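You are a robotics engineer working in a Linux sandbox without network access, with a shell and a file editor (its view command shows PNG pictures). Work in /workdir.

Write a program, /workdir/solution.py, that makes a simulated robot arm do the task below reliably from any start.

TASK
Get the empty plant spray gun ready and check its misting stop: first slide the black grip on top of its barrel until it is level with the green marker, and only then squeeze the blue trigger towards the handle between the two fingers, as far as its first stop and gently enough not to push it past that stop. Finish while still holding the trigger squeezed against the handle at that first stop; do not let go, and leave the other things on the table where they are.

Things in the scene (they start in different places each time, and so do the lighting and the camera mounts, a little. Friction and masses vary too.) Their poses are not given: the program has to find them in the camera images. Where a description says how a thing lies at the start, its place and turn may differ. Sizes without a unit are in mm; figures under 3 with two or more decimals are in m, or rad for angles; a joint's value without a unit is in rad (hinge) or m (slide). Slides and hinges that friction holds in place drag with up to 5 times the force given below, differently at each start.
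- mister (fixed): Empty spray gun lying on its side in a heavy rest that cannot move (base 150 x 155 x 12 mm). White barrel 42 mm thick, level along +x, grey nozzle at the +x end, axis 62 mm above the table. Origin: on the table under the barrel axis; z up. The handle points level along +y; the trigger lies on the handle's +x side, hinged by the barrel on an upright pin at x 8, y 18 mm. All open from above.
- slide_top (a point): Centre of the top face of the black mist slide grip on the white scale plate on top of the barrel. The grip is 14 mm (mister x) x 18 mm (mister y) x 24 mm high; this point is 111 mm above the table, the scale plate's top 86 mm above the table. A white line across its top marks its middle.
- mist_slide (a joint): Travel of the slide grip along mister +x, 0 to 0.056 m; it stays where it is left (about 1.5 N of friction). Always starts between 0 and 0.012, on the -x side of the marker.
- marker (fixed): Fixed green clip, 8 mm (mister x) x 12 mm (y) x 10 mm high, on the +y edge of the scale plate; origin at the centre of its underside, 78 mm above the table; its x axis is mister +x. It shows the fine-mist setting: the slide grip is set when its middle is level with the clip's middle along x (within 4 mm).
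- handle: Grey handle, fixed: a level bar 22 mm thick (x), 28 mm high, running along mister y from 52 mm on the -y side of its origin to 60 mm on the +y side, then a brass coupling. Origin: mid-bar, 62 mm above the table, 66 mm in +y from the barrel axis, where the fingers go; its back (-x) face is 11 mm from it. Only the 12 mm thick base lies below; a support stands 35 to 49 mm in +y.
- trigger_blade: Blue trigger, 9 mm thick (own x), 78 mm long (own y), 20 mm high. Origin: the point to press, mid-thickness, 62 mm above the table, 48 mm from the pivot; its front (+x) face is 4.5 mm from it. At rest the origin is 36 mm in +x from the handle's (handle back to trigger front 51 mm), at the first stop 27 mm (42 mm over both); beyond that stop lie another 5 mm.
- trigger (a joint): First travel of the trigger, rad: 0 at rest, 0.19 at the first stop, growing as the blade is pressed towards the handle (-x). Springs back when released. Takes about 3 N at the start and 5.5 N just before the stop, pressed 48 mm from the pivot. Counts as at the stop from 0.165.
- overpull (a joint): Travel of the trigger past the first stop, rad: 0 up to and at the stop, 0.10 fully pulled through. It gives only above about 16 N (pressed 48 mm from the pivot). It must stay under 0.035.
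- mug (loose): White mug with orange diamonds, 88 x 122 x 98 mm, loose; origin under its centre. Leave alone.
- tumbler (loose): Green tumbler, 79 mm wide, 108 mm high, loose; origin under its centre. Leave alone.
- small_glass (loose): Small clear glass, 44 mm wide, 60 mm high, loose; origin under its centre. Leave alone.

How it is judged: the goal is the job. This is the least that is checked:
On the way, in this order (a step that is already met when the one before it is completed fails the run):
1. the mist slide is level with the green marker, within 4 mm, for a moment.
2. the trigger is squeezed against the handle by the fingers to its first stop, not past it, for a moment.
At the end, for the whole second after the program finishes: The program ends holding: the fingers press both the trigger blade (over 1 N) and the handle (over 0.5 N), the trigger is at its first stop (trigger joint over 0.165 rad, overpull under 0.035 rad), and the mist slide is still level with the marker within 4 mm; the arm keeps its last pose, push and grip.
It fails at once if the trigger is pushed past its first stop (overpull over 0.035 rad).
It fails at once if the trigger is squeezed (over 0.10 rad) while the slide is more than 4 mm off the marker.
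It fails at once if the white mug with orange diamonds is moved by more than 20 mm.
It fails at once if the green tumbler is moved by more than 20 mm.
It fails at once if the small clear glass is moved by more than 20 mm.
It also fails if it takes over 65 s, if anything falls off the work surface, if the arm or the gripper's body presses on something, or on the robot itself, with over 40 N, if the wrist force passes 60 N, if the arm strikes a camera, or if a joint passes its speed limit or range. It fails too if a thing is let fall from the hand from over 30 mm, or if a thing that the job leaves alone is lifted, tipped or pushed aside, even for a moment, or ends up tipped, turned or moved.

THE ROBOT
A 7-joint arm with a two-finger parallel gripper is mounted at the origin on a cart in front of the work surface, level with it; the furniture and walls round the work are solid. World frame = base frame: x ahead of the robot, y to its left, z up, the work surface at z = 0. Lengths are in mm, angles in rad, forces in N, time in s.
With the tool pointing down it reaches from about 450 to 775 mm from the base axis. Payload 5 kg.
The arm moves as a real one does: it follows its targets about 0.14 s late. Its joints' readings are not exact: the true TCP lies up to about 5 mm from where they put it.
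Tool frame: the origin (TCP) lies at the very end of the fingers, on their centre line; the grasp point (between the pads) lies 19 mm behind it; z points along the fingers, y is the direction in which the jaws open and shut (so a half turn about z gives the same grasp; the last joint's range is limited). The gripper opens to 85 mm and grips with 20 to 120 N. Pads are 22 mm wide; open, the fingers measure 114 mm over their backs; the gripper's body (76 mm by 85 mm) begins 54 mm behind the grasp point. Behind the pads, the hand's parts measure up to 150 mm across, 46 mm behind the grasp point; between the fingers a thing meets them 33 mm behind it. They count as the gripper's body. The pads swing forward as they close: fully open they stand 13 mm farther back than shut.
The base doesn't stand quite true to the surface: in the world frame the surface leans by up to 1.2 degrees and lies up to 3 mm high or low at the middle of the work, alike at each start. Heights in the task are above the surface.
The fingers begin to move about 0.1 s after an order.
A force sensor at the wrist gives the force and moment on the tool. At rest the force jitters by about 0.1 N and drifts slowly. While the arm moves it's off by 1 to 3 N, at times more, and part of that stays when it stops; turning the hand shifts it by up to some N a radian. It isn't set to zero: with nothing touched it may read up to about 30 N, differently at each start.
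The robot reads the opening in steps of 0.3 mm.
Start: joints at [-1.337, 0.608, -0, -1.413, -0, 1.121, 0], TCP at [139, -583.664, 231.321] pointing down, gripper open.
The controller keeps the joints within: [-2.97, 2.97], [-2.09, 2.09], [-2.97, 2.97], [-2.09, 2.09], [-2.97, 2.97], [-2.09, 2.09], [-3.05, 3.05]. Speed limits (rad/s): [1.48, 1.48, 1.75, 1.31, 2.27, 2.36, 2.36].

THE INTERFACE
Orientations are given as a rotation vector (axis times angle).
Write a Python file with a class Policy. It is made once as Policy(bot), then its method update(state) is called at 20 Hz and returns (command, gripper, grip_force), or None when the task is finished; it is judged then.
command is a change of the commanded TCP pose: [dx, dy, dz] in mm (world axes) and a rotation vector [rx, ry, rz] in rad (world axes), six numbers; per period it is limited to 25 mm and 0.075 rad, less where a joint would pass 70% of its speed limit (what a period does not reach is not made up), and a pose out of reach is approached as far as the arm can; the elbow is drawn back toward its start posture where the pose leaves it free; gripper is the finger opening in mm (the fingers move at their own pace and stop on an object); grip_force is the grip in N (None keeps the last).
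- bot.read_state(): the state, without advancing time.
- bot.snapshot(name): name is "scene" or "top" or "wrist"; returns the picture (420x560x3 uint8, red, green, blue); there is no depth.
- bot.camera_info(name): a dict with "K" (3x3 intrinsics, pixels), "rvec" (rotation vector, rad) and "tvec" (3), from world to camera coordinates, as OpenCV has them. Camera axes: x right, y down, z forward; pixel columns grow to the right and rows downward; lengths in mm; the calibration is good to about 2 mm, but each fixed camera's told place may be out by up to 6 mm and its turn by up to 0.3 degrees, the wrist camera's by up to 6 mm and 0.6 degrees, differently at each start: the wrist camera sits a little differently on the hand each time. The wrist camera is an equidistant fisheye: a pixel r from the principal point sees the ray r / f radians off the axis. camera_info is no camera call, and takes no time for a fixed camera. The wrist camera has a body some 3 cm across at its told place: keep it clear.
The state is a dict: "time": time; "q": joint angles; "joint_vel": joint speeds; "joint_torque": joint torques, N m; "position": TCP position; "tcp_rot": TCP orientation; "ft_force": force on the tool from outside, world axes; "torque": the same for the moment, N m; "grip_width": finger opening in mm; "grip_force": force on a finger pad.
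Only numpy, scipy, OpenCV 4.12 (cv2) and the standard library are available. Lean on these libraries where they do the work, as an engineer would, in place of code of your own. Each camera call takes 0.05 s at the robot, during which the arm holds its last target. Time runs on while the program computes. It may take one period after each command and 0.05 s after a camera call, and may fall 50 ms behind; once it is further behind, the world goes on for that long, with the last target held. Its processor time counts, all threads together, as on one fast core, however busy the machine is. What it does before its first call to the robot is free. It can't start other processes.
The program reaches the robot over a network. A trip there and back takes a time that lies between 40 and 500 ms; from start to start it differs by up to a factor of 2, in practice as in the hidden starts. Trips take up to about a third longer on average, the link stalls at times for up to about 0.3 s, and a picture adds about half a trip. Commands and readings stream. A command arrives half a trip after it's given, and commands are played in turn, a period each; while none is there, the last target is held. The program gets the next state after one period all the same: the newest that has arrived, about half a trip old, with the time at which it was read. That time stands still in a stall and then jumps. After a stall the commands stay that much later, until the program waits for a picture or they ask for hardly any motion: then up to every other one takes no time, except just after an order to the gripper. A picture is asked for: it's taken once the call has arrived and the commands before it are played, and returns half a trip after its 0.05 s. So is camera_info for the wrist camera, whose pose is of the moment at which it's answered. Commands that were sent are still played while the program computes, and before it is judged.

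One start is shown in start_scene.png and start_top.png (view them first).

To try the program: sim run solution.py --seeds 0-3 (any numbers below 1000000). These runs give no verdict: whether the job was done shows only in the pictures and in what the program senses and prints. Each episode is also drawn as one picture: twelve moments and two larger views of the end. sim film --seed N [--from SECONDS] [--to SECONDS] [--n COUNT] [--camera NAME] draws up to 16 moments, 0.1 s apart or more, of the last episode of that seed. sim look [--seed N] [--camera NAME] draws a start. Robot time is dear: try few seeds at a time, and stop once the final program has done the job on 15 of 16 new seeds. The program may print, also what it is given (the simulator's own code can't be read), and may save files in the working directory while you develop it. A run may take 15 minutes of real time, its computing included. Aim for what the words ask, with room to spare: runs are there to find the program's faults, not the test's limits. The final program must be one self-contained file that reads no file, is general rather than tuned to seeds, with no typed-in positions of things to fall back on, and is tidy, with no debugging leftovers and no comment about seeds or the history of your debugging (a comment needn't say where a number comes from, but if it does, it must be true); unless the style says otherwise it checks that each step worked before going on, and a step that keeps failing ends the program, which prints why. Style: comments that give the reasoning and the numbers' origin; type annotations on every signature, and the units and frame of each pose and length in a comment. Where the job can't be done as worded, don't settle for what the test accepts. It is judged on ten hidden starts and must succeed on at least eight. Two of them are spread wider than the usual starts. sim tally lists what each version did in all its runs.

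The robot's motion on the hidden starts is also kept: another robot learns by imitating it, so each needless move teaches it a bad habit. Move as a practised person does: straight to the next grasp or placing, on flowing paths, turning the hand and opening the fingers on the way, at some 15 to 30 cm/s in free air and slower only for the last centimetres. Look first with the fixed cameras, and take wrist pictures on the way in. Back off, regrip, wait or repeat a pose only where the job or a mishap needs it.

View /workdir/start_scene.png

View /workdir/start_top.png

```bash
cd /workdir; ls -la; sim --help; sim run --help; sim look --help; sim film --help; nproc; python3 -c "import cv2,scipy;print(cv2.__version__,scipy.__version__)"
```

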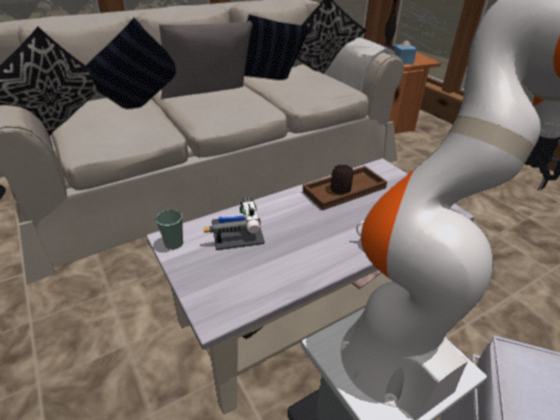

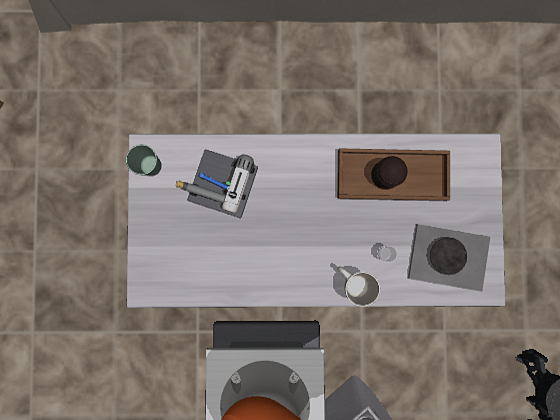

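```text
total 644
drwxr-xr-x  3 agent agent   4096 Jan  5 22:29 .
drwxr-xr-x 23 root  root    4096 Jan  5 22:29 ..
drwxr-xr-x  2 agent agent   4096 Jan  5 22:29 pics
-rw-r--r--  1 agent agent 345910 Jan  1  1970 start_scene.png
-rw-r--r--  1 agent agent 295182 Jan  1  1970 start_top.png
usage: sim [-h] {run,look,film,tally} ...

positional arguments:
  {run,look,film,tally}

options:
  -h, --help            show this help message and exit
usage: sim run [-h] [--seeds SEEDS] [--film] program

positional arguments:
  program

options:
  -h, --help     show this help message and exit
  --seeds SEEDS
  --film
usage: sim look [-h] [--seed SEED] [--camera CAMERA]

options:
  -h, --help       show this help message and exit
  --seed SEED
  --camera CAMERA
usage: sim film [-h] [--seed SEED] [--from START] [--to STOP] [--n N]
                [--camera CAMERA]

options:
  -h, --help       show this help message and exit
  --seed SEED
  --from START
  --to STOP
  --n N
  --camera CAMERA
4
4.12.0 1.16.1
```

```bash
cd /workdir; for s in 0 1 2 3 4 5 6 7; do sim look --seed $s --camera top; done; sim look --seed 0 --camera wrist; sim look --seed 0; ls pics; sim tally
```

```text
picture: /workdir/pics/look_1.png
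picture: /workdir/pics/look_2.png
picture: /workdir/pics/look_3.png
picture: /workdir/pics/look_4.png
picture: /workdir/pics/look_5.png
picture: /workdir/pics/look_6.png
picture: /workdir/pics/look_7.png
picture: /workdir/pics/look_8.png
picture: /workdir/pics/look_9.png
picture: /workdir/pics/look_10.png
look_1.png
look_10.png
look_2.png
look_3.png
look_4.png
look_5.png
look_6.png
look_7.png
look_8.png
look_9.png
no runs yet
```

```bash
cd /workdir; python3 -c "
import cv2,numpy as np
im=[cv2.imread(f'pics/look_{i}.png') for i in range(1,11)]
print([i.shape for i in im])
cv2.imwrite('m.png',np.vstack([np.hstack(im[i:i+3]) for i in (0,3,6)]))
"
```

View /workdir/m.png

```text
[(420, 560, 3), (420, 560, 3), (420, 560, 3), (420, 560, 3), (420, 560, 3), (420, 560, 3), (420, 560, 3), (420, 560, 3), (420, 560, 3), (420, 560, 3)]
```

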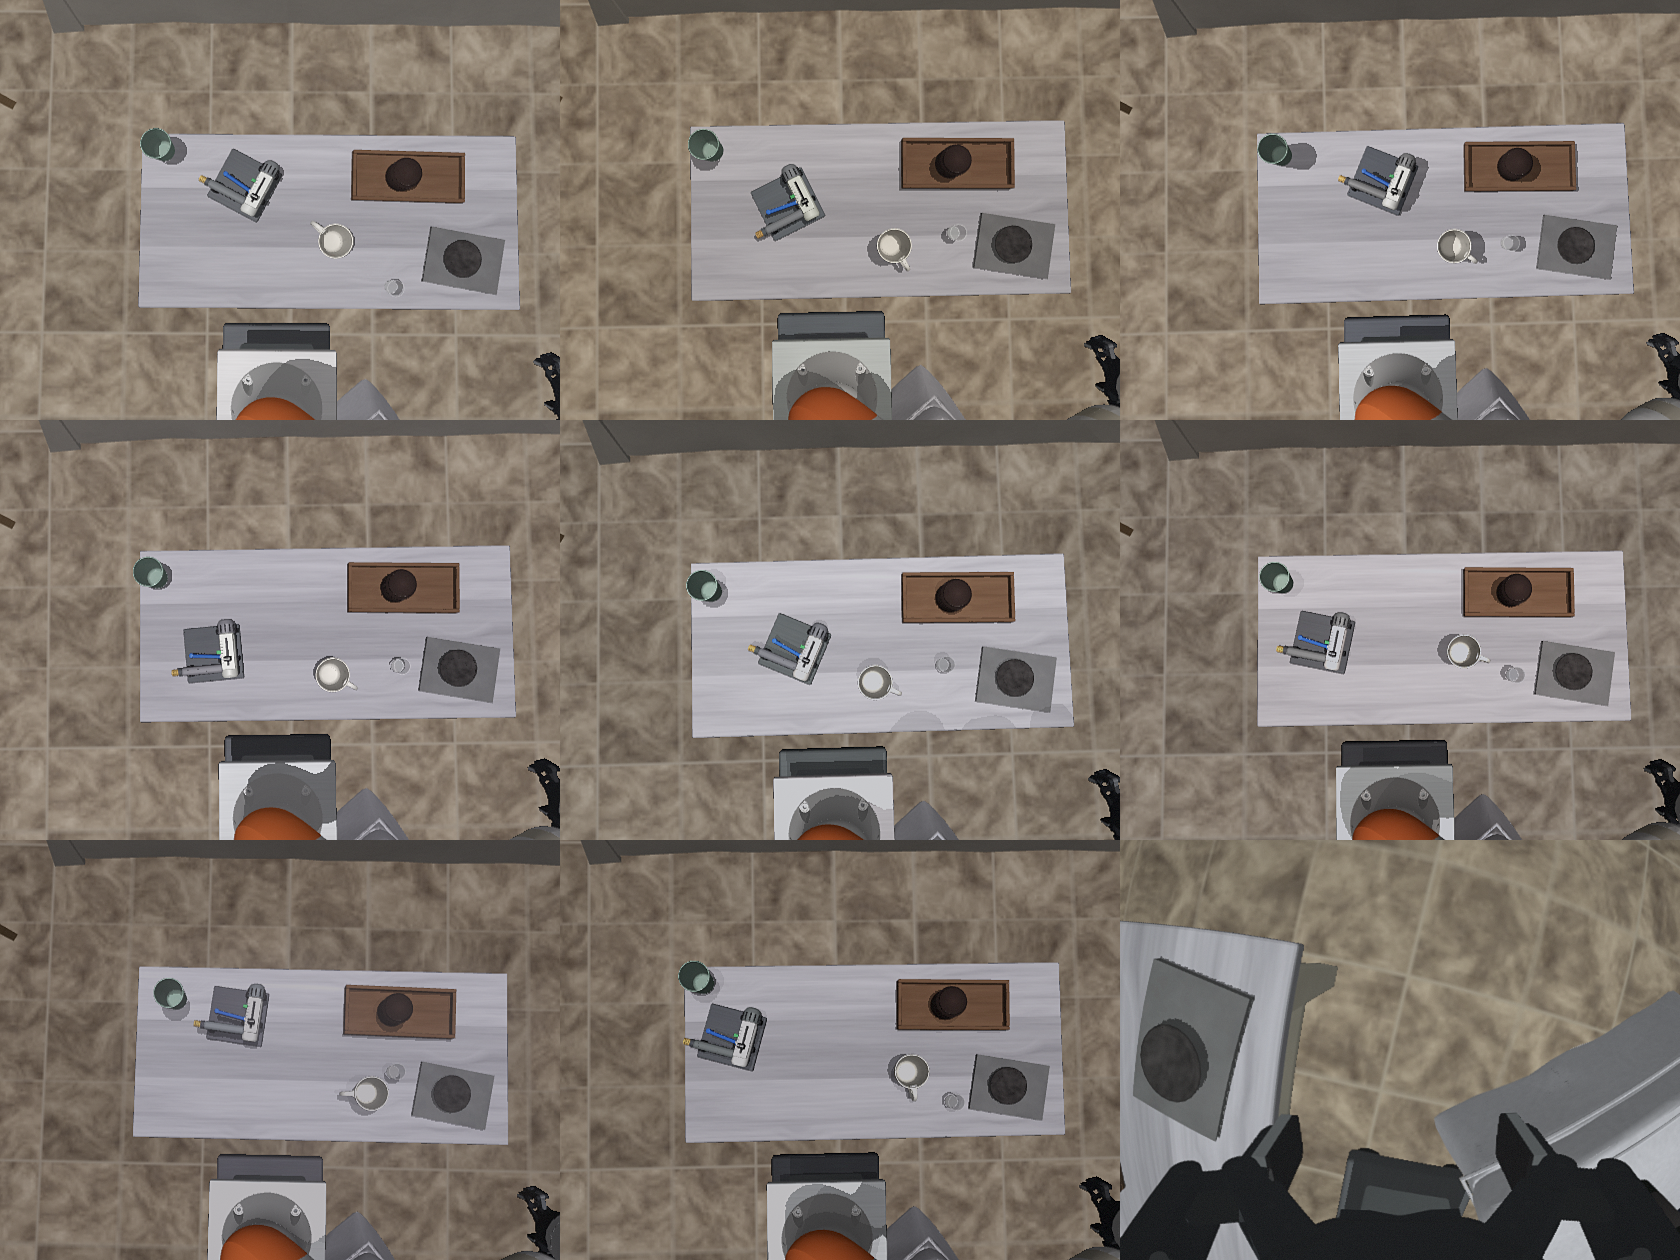

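```bash
cd /workdir; mkdir -p data; cat > probe0.py <<'E'
import numpy as np, pickle, time
np.set_printoptions(precision=3,suppress=True)
class Policy:
    def __init__(s,bot):
        s.bot=bot; d={}
        print(bot.read_state())
        for n in ('top','scene','wrist'):
            d[n]=(bot.snapshot(n),); print(n,bot.read_state()['time'])
            d[n]+=(bot.camera_info(n),); print(d[n][1],bot.read_state()['time'])
        d['state']=bot.read_state()
        pickle.dump(d,open('data/p0.pkl','wb')); s.k=0
    def update(s,st):
        s.k+=1
        print(s.k,round(st['time'],3),st['position'],st['grip_width'],st['grip_force'],st['ft_force'])
        if s.k>45: return None
        return [0,0,5 if s.k<11 else 0,0,0,0],40,20
E
sim run probe0.py --seeds 0; python3 -c "
import cv2,numpy as np
c=[(245,185),(228,200),(265,180),(210,232),(230,228),(200,222),(235,175),(165,197)]
im=[cv2.resize(cv2.imread(f'pics/look_{i+1}.png')[y-50:y+50,x-50:x+50],None,fx=4,fy=4,interpolation=cv2.INTER_CUBIC) for i,(x,y) in enumerate(c)]
cv2.imwrite('m.png',np.vstack([np.hstack(im[i:i+4]) for i in (0,4)]))
"
```

View /workdir/m.png

```text
seed 0: ran (4.94 s)
  peaks (forces smoothed over 0.04 s; joint_speed as a share of its limit): {'wrist_N': 1.31, 'joint_speed': 0.1}
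  printed:
    {'time': 0.0, 'q': array([-1.337,  0.608,  0.   , -1.413, -0.   ,  1.121,  0.   ]), 'joint_vel': array([-0.003, -0.001, -0.003, -0.   ,  0.002,  0.005,  0.   ]), 'joint_torque': array([  0.493, -58.513,  -0.32 ,  23.844,  -0.634,   0.008,   0.034]), 'position': array([ 139.013, -583.68 ,  231.329]), 'tcp_rot': array([ 2.465, -1.947,  0.   ]), 'ft_force': array([  5.409,  10.532, -17.65 ]), 'torque': array([ 0.367, -0.019,  0.099]), 'grip_force': 0.0, 'grip_width': 85.316}
    top 0.2417
    {'K': array([[516.021,   0.   , 275.583],
           [  0.   , 516.021, 212.245],
           [  0.   ,   0.   ,   1.   ]]), 'rvec': array([ 2.198, -2.192,  0.07 ]), 'tvec': array([   4.124,  523.791, 1374.71 ])} 0.2417
    scene 0.6083
    {'K': array([[400.828,   0.   , 282.801],
           [  0.   , 400.828, 204.158],
           [  0.   ,   0.   ,   1.   ]]), 'rvec': array([ 1.13 , -2.232,  1.085]), 'tvec': array([265.139, 315.201, 952.749])} 0.6083
    wrist 0.95
    {'K': array([[340.44 ,   0.   , 280.256],
           [  0.   , 340.44 , 214.028],
           [  0.   ,   0.   ,   1.   ]]), 'rvec': array([-0.359,  3.061,  0.417]), 'tvec': array([ -2.569, 542.78 , 538.726])} 1.1583
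    1 1.158 [ 138.999 -583.691  231.326] 85.316 0.0 [  5.369  10.377 -17.758]
    2 1.183 [ 139.009 -583.655  231.316] 85.316 0.0 [  5.479  10.419 -17.733]
    3 1.233 [ 138.999 -583.654  231.32 ] 85.316 0.0 [  5.298  10.437 -17.845]
    4 1.283 [ 139.02  -583.658  231.298] 85.316 0.0 [  5.511  10.477 -17.694]
    5 1.358 [ 139.035 -583.65   231.308] 85.316 0.0 [  5.343  10.495 -17.763]
    6 1.408 [ 138.996 -583.67   231.317] 85.316 0.0 [  5.663  10.643 -17.633]
    7 1.45 [ 139.002 -583.644  231.473] 85.316 0.0 [  5.359  10.239 -18.826]
    8 1.483 [ 138.968 -583.564  232.151] 85.316 0.0 [  5.508  10.812 -18.906]
    9 1.542 [ 138.987 -583.554  235.24 ] 79.77199999999999 0.0 [  5.111  11.353 -18.665]
    10 1.6 [ 138.97  -583.595  239.765] 72.072 0.0 [  5.38   11.491 -17.945]
    11 1.642 [ 139.007 -583.645  243.501] 66.22 0.0 [  5.864  10.655 -16.51 ]
    12 1.708 [ 138.981 -583.683  249.818] 56.672 0.0 [  5.945  10.98  -18.039]
    13 1.725 [ 139.019 -583.683  251.441] 54.208 0.0 [  5.854  11.364 -18.232]
    14 1.775 [ 139.042 -583.703  256.344] 46.508 0.0 [  5.012  11.723 -18.292]
    15 1.842 [ 139.018 -583.726  262.979] 40.04 0.0 [  5.695  10.579 -17.973]
    16 1.883 [ 139.035 -583.704  267.098] 40.04 0.0 [  5.903  10.452 -18.067]
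    17 1.942 [ 139.002 -583.735  272.877] 40.04 0.0 [  6.592  10.545 -17.146]
    18 2.0 [ 139.04  -583.815  277.27 ] 40.04 0.0 [  5.55   10.387 -16.076]
    19 2.042 [ 139.05  -583.785  279.026] 40.04 0.0 [  5.843  10.752 -17.069]
    20 2.067 [ 139.016 -583.8    279.716] 40.04 0.0 [  5.573  10.302 -17.398]
    21 2.117 [ 139.031 -583.742  280.525] 40.04 0.0 [  5.105  10.628 -17.253]
    22 2.175 [ 139.002 -583.704  280.956] 40.04 0.0 [  5.044  10.686 -17.795]
    23 2.225 [ 139.005 -583.683  281.144] 40.04 0.0 [  5.138  10.792 -17.762]
    24 2.283 [ 139.01  -583.666  281.234] 40.04 0.0 [  5.247  10.62  -17.83 ]
    25 2.317 [ 139.034 -583.666  281.275] 40.04 0.0 [  5.304  10.82  -17.894]
    26 2.4 [ 138.991 -583.662  281.301] 40.04 0.0 [  5.287  10.894 -17.877]
    27 2.458 [ 138.976 -583.665  281.31 ] 40.04 0.0 [  5.504  10.728 -17.981]
    28 2.475 [ 139.011 -583.662  281.291] 40.04 0.0 [  5.273  10.624 -18.185]
    29 2.558 [ 138.984 -583.669  281.326] 40.04 0.0 [  5.324  10.734 -17.815]
    30 2.6 [ 138.994 -583.679  281.326] 40.04 0.0 [  5.268  10.795 -17.858]
    31 2.633 [ 139.019 -583.649  281.325] 40.04 0.0 [  5.119  10.865 -17.86 ]
    32 2.692 [ 138.988 -583.667  281.312] 40.04 0.0 [  5.365  10.801 -18.041]
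    33 2.75 [ 138.98  -583.673  281.309] 40.04 0.0 [  5.081  10.741 -17.936]
    34 2.808 [ 139.052 -583.658  281.324] 40.04 0.0 [  5.335  10.808 -17.883]
    35 2.85 [ 138.98  -583.683  281.338] 40.04 0.0 [  5.151  10.654 -18.034]
    36 2.892 [ 138.986 -583.656  281.314] 40.04 0.0 [  5.297  10.515 -18.006]
    37 2.95 [ 138.98  -583.661  281.33 ] 40.04 0.0 [  5.267  10.759 -18.056]
    38 2.992 [ 139.009 -583.664  281.346] 40.04 0.0 [  5.245  10.74  -18.087]
    39 3.05 [ 138.988 -583.668  281.329] 40.04 0.0 [  5.377  10.662 -18.047]
    40 3.075 [ 138.994 -583.658  281.321] 40.04 0.0 [  5.31   10.636 -18.071]
    41 3.158 [ 139.021 -583.671  281.335] 40.04 0.0 [  5.244  10.738 -18.189]
    42 3.208 [ 138.98  -583.677  281.322] 40.04 0.0 [  5.274  10.733 -18.133]
    43 3.242 [ 138.991 -583.649  281.3  ] 40.04 0.0 [  5.168  10.8   -18.05 ]
    44 3.308 [ 138.995 -583.647  281.316] 40.04 0.0 [  5.34   10.738 -18.116]
    45 3.35 [ 138.984 -583.668  281.325] 40.04 0.0 [  5.366  10.72  -17.749]
    46 3.4 [ 138.999 -583.665  281.325] 40.04 0.0 [  5.363  10.727 -17.968]
seed 0 drawn, picture: /workdir/pics/film_1_0.png
1 run
```

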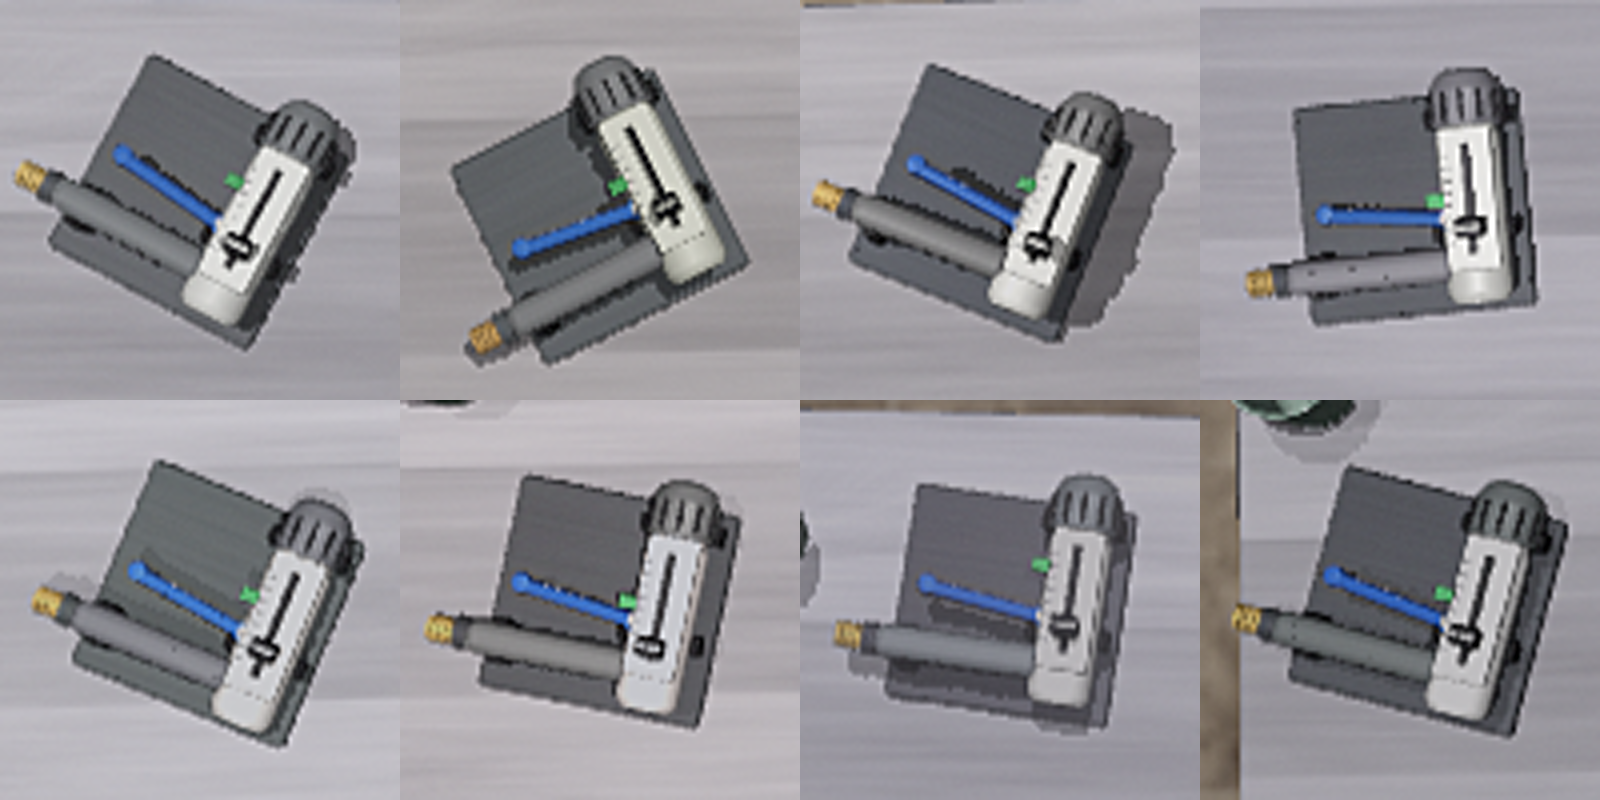

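```bash
cd /workdir; cat > a0.py <<'E'
import pickle,numpy as np,cv2
from scipy.spatial.transform import Rotation as R
np.set_printoptions(precision=3,suppress=True)
d=pickle.load(open('data/p0.pkl','rb'))
st=d['state'];c=d['wrist'][1]
Rt=R.from_rotvec(st['tcp_rot']).as_matrix();Rc=R.from_rotvec(c['rvec']).as_matrix()
print(Rt);print(Rt.T@(-Rc.T@c['tvec']-st['position']));print(Rt.T@Rc.T)
for n in('top','scene'):
    c=d[n][1];Rc=R.from_rotvec(c['rvec']).as_matrix();print(n,-Rc.T@c['tvec'])
for i in range(1,9):
    h=cv2.cvtColor(cv2.imread(f'pics/look_{i}.png'),cv2.COLOR_BGR2HSV)
    for nm,lo,hi in(('blue',(100,130,70),(120,255,255)),('brass',(12,110,110),(28,255,255)),('green',(55,110,90),(80,255,255))):
        n,l,s,ce=cv2.connectedComponentsWithStats(cv2.inRange(h,lo,hi))
        print(i,nm,[(int(s[k,4]),ce[k].round(1)) for k in range(1,n) if s[k,4]>2][:8])
E
python3 a0.py
```

```text
[[ 0.232 -0.973  0.   ]
 [-0.973 -0.232 -0.   ]
 [ 0.     0.    -1.   ]]
[  67.183    2.507 -142.431]
[[-0.    -0.963 -0.268]
 [ 1.    -0.     0.   ]
 [-0.    -0.268  0.963]]
top [ 443.117   13.954 1402.731]
scene [-305.701  533.989  835.933]
1 blue [(118, array([235.8, 180.9]))]
1 brass [(4, array([372.5, 151. ])), (7, array([382., 151.])), (15, array([413., 152.])), (7, array([444., 153.])), (8, array([452.5, 153. ])), (31, array([202.1, 178.7]))]
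1 green [(9, array([253.3, 179.9]))]
2 blue [(125, array([220.6, 207.5]))]
2 brass [(6, array([346.5, 139. ])), (11, array([357., 139.])), (3, array([365., 139.])), (4, array([369.2, 139.2])), (11, array([376.8, 139.1])), (43, array([397.9, 139.3])), (7, array([417. , 139.1])), (3, array([425., 139.]))]
2 green [(13, array([232., 196.]))]
3 blue [(110, array([254.7, 177.2]))]
3 brass [(7, array([373. , 142.4])), (36, array([392.7, 142.2])), (3, array([412., 142.])), (39, array([428.6, 142.3])), (4, array([448.5, 142. ])), (3, array([452.7, 142.3])), (4, array([345. , 147.5])), (3, array([432. , 147.7]))]
3 green [(11, array([271.3, 175.8]))]
4 blue [(112, array([203.3, 235.7]))]
4 brass [(14, array([360.5, 143. ])), (9, array([373., 143.])), (5, array([388., 143.])), (33, array([174.5, 252.3]))]
4 green [(11, array([218.5, 231.9]))]
5 blue [(110, array([225.1, 226.9]))]
5 brass [(22, array([351.8, 153.1])), (35, array([387., 153.])), (3, array([407., 153.])), (24, array([442.6, 152.2])), (5, array([452.6, 157.2])), (5, array([348.6, 162.4])), (4, array([452.2, 160.8])), (8, array([452.6, 167.5]))]
5 green [(12, array([241.8, 226.3]))]
6 blue [(107, array([191.7, 221.3]))]
6 brass [(86, array([371.7, 148.4])), (118, array([426.9, 148.8])), (229, array([360.6, 159.6])), (9, array([412.9, 155.2])), (4, array([423.2, 154. ])), (9, array([429.8, 153.9])), (5, array([442. , 154.6])), (65, array([452. , 171.4]))]
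6 green [(13, array([206.4, 221.8]))]
7 blue [(92, array([228.5, 174.1]))]
7 brass [(23, array([196.6, 183.3]))]
7 green [(9, array([244.9, 165.9]))]
8 blue [(122, array([159.8, 195.5]))]
8 brass [(34, array([126.1, 201.2]))]
8 green [(11, array([175.4, 195.1]))]
```

```bash
cd /workdir; cat > probe1.py <<'E'
import numpy as np, pickle, cv2, os
from scipy.spatial.transform import Rotation as R
np.set_printoptions(precision=2,suppress=True)
def plane(c,uv,z):
    Rc=R.from_rotvec(c['rvec']).as_matrix();o=-Rc.T@c['tvec'];K=c['K']
    d=Rc.T@np.array([(uv[0]-K[0,2])/K[0,0],(uv[1]-K[1,2])/K[1,1],1]);return o+d*(z-o[2])/d[2]
def blobs(h,lo,hi):
    n,l,s,ce=cv2.connectedComponentsWithStats(cv2.inRange(h,lo,hi));return sorted([(s[k,4],tuple(ce[k])) for k in range(1,n)])[::-1]
class Policy:
    def __init__(s,bot):
        s.bot=bot;s.st=bot.read_state();s.p=s.st['position'].copy();s.R=R.from_rotvec(s.st['tcp_rot']);s.w=85;s.g=s.run();s.out=[]
    def update(s,st):
        s.st=st;return next(s.g,None)
    def move(s,p,dyaw,T):
        p0=s.p.copy();n=int(T*20);a=0
        for i in range(1,n+1):
            u=i/n;b=u**3*(10-15*u+6*u*u)
            yield [*((p-p0)*(b-a)),0,0,dyaw*(b-a)],s.w,20
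            a=b
        s.p=p.copy()
        for i in range(12): yield [0]*6,s.w,20
    def snap(s):
        im=s.bot.snapshot('wrist');c=s.bot.camera_info('wrist');st=s.bot.read_state();s.out.append((im,c,st))
        Rt=R.from_rotvec(st['tcp_rot']).as_matrix();Rc=R.from_rotvec(c['rvec']).as_matrix()
        print(st['position']-s.p,st['q'],st['ft_force'],Rt.T@(-Rc.T@c['tvec']-st['position']),R.from_matrix(Rt.T@Rc.T).as_rotvec()*57.3)
    def run(s):
        im=s.bot.snapshot('top');c=s.bot.camera_info('top');s.out.append((im,c,None))
        h=cv2.cvtColor(im,cv2.COLOR_RGB2HSV)
        b=plane(c,blobs(h,(100,130,70),(120,255,255))[0][1],70)
        br=[plane(c,u,64) for a,u in blobs(h,(14,100,130),(28,255,255))];br=[q for q in br if 70<np.linalg.norm(q-b)<105][0]
        yaw=np.arctan2(*(br-b)[1::-1])-np.arctan2(80,-36);print(b,br,yaw)
        G=R.from_euler('z',yaw);o=b-G.apply([12,62,70])
        x=s.R.apply([1,0,0]);dy=(yaw+np.pi/2-np.arctan2(x[1],x[0]))%(2*np.pi)
        s.w=40
        yield from s.move(o+G.apply([0,0,230]),dy,5);s.snap()
        yield from s.move(o+G.apply([0,0,165]),0,.8);s.snap()
        yield from s.move(o+G.apply([0,0,135]),0,.6);s.snap()
        s.w=14
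        yield from s.move(o+G.apply([50,0,135]),0,.6);s.snap()
        s.w=70
        yield from s.move(o+G.apply([-30,66,135]),0,.8);s.snap()
        pickle.dump(s.out,open(f'data/p1_{len(os.listdir("data"))}.pkl','wb'))
E
sim run probe1.py --seeds 1; ls data; python3 -c "
import pickle,cv2,numpy as np
d=pickle.load(open('data/p1_1.pkl','rb'));im=[x[0][...,::-1] for x in d]
cv2.imwrite('m.png',np.vstack([np.hstack(im[:3]),np.hstack(im[3:])]))"
```

View /workdir/m.png

```text
seed 1: ran (15.88 s)
  peaks (forces smoothed over 0.04 s; joint_speed as a share of its limit): {'wrist_N': 1.61, 'joint_speed': 0.48}
  printed:
    [502.28 129.62  70.  ] [435.48 187.1   64.  ] 0.437408021690745
    [ 0.01 -0.04  0.  ] [-0.14  0.47  0.36 -1.68 -0.19  1.03 -1.73] [-4.51 -3.59 -4.27] [  67.22    2.51 -142.45] [-12.2  -12.18  89.41]
    [-0.01 -0.    0.  ] [-0.02  0.55  0.21 -1.73 -0.14  0.88 -1.77] [-4.14 -3.72 -4.41] [  67.18    2.52 -142.45] [-12.2  -12.18  89.41]
    [-0.01  0.01  0.02] [ 0.03  0.59  0.13 -1.74 -0.1   0.81 -1.8 ] [-3.96 -3.57 -4.23] [  67.19    2.51 -142.44] [-12.2  -12.18  89.41]
    [-0.01  0.01  0.02] [ 0.1   0.67  0.08 -1.59 -0.07  0.88 -1.8 ] [-3.88 -3.81 -4.73] [  67.2     2.52 -142.43] [-12.2  -12.18  89.41]
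    [ 0.   -0.    0.01] [ 0.2   0.51  0.06 -1.88 -0.04  0.75 -1.73] [-4.03 -3.47 -4.73] [  67.2     2.51 -142.44] [-12.2  -12.18  89.41]
seed 1 drawn, picture: /workdir/pics/film_2_1.png
1 run
p0.pkl
p1_1.pkl
```

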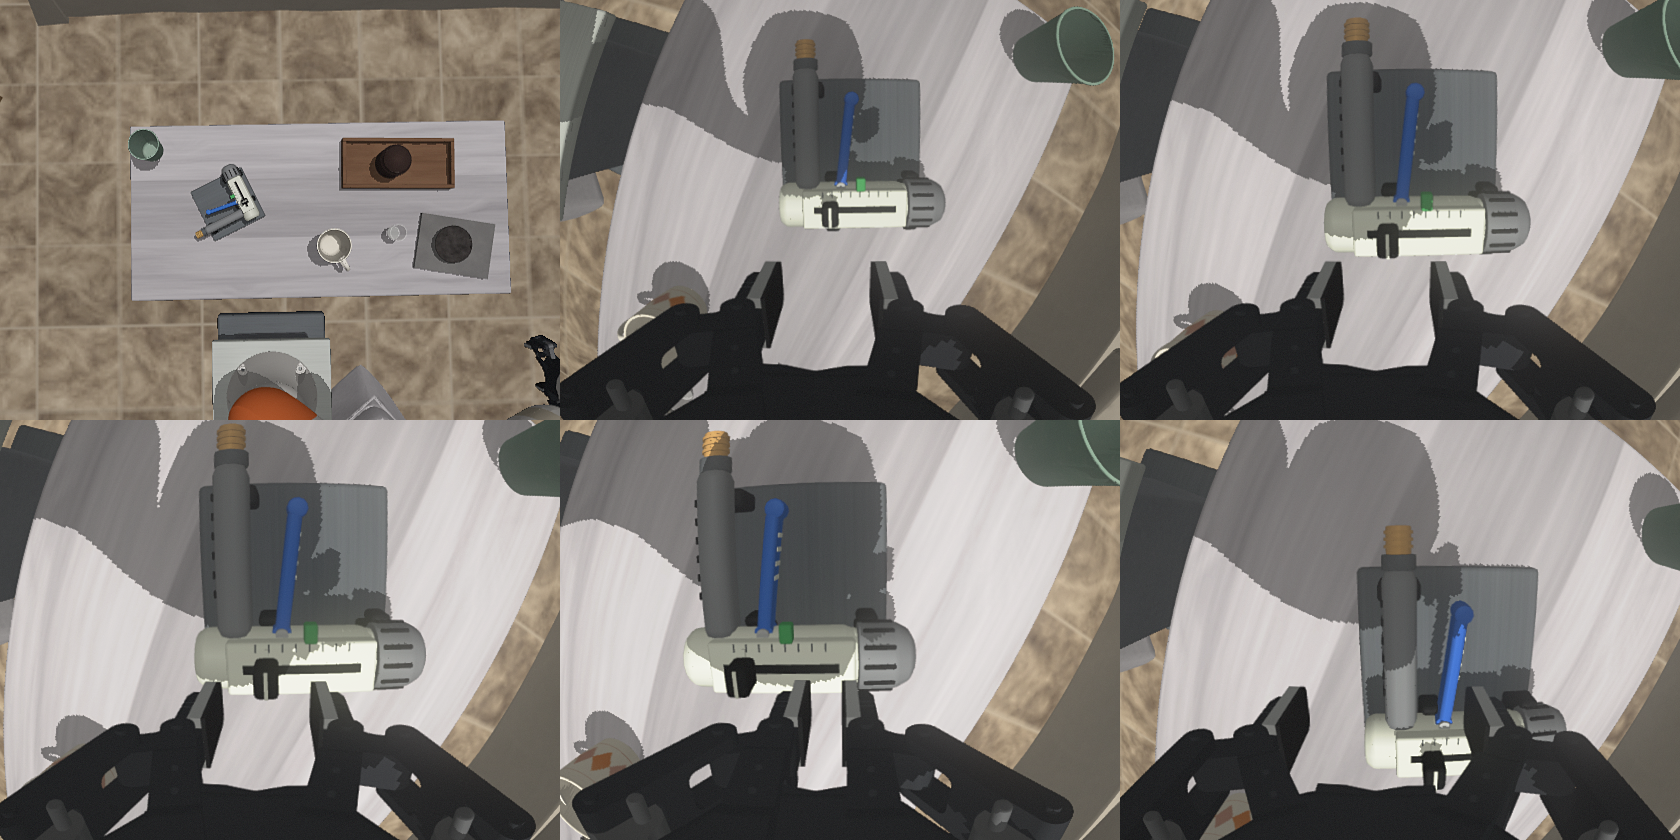

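```bash
cd /workdir; cat > a1.py <<'E'
import pickle,numpy as np,cv2
from scipy.spatial.transform import Rotation as R
d=pickle.load(open('data/p1_1.pkl','rb'))
G=R.from_euler('z',0.4374);o=np.array([502.28,129.62,70])-G.apply([12,62,70])
def proj(c,P):
    q=R.from_rotvec(c['rvec']).apply(P)+c['tvec'];r=np.hypot(q[:,0],q[:,1]);t=np.arctan2(r,q[:,2]);K=c['K']
    return q[:,:2]*(t/r*K[0,0])[:,None]+K[:2,2]
out=[]
for k,z in((2,86),(3,86)):
    im,c,st=d[k];X,Y=np.meshgrid(np.arange(-60,100,.2),np.arange(160,-40,-.2))
    uv=proj(c,o+G.apply(np.c_[X.ravel(),Y.ravel(),0*X.ravel()+z])).reshape(*X.shape,2).astype('f')
    r=cv2.remap(im,uv,None,cv2.INTER_CUBIC)[...,::-1].copy();r[::50,::5]=(0,0,255);r[::5,::50]=(0,0,255);out.append(r)
cv2.imwrite('m.png',np.hstack(out))
cv2.imwrite('m2.png',cv2.resize(d[2][0][170:370,170:430,::-1],None,fx=6,fy=6,interpolation=cv2.INTER_CUBIC))
E
python3 a1.py
```

View /workdir/m.png

View /workdir/m2.png

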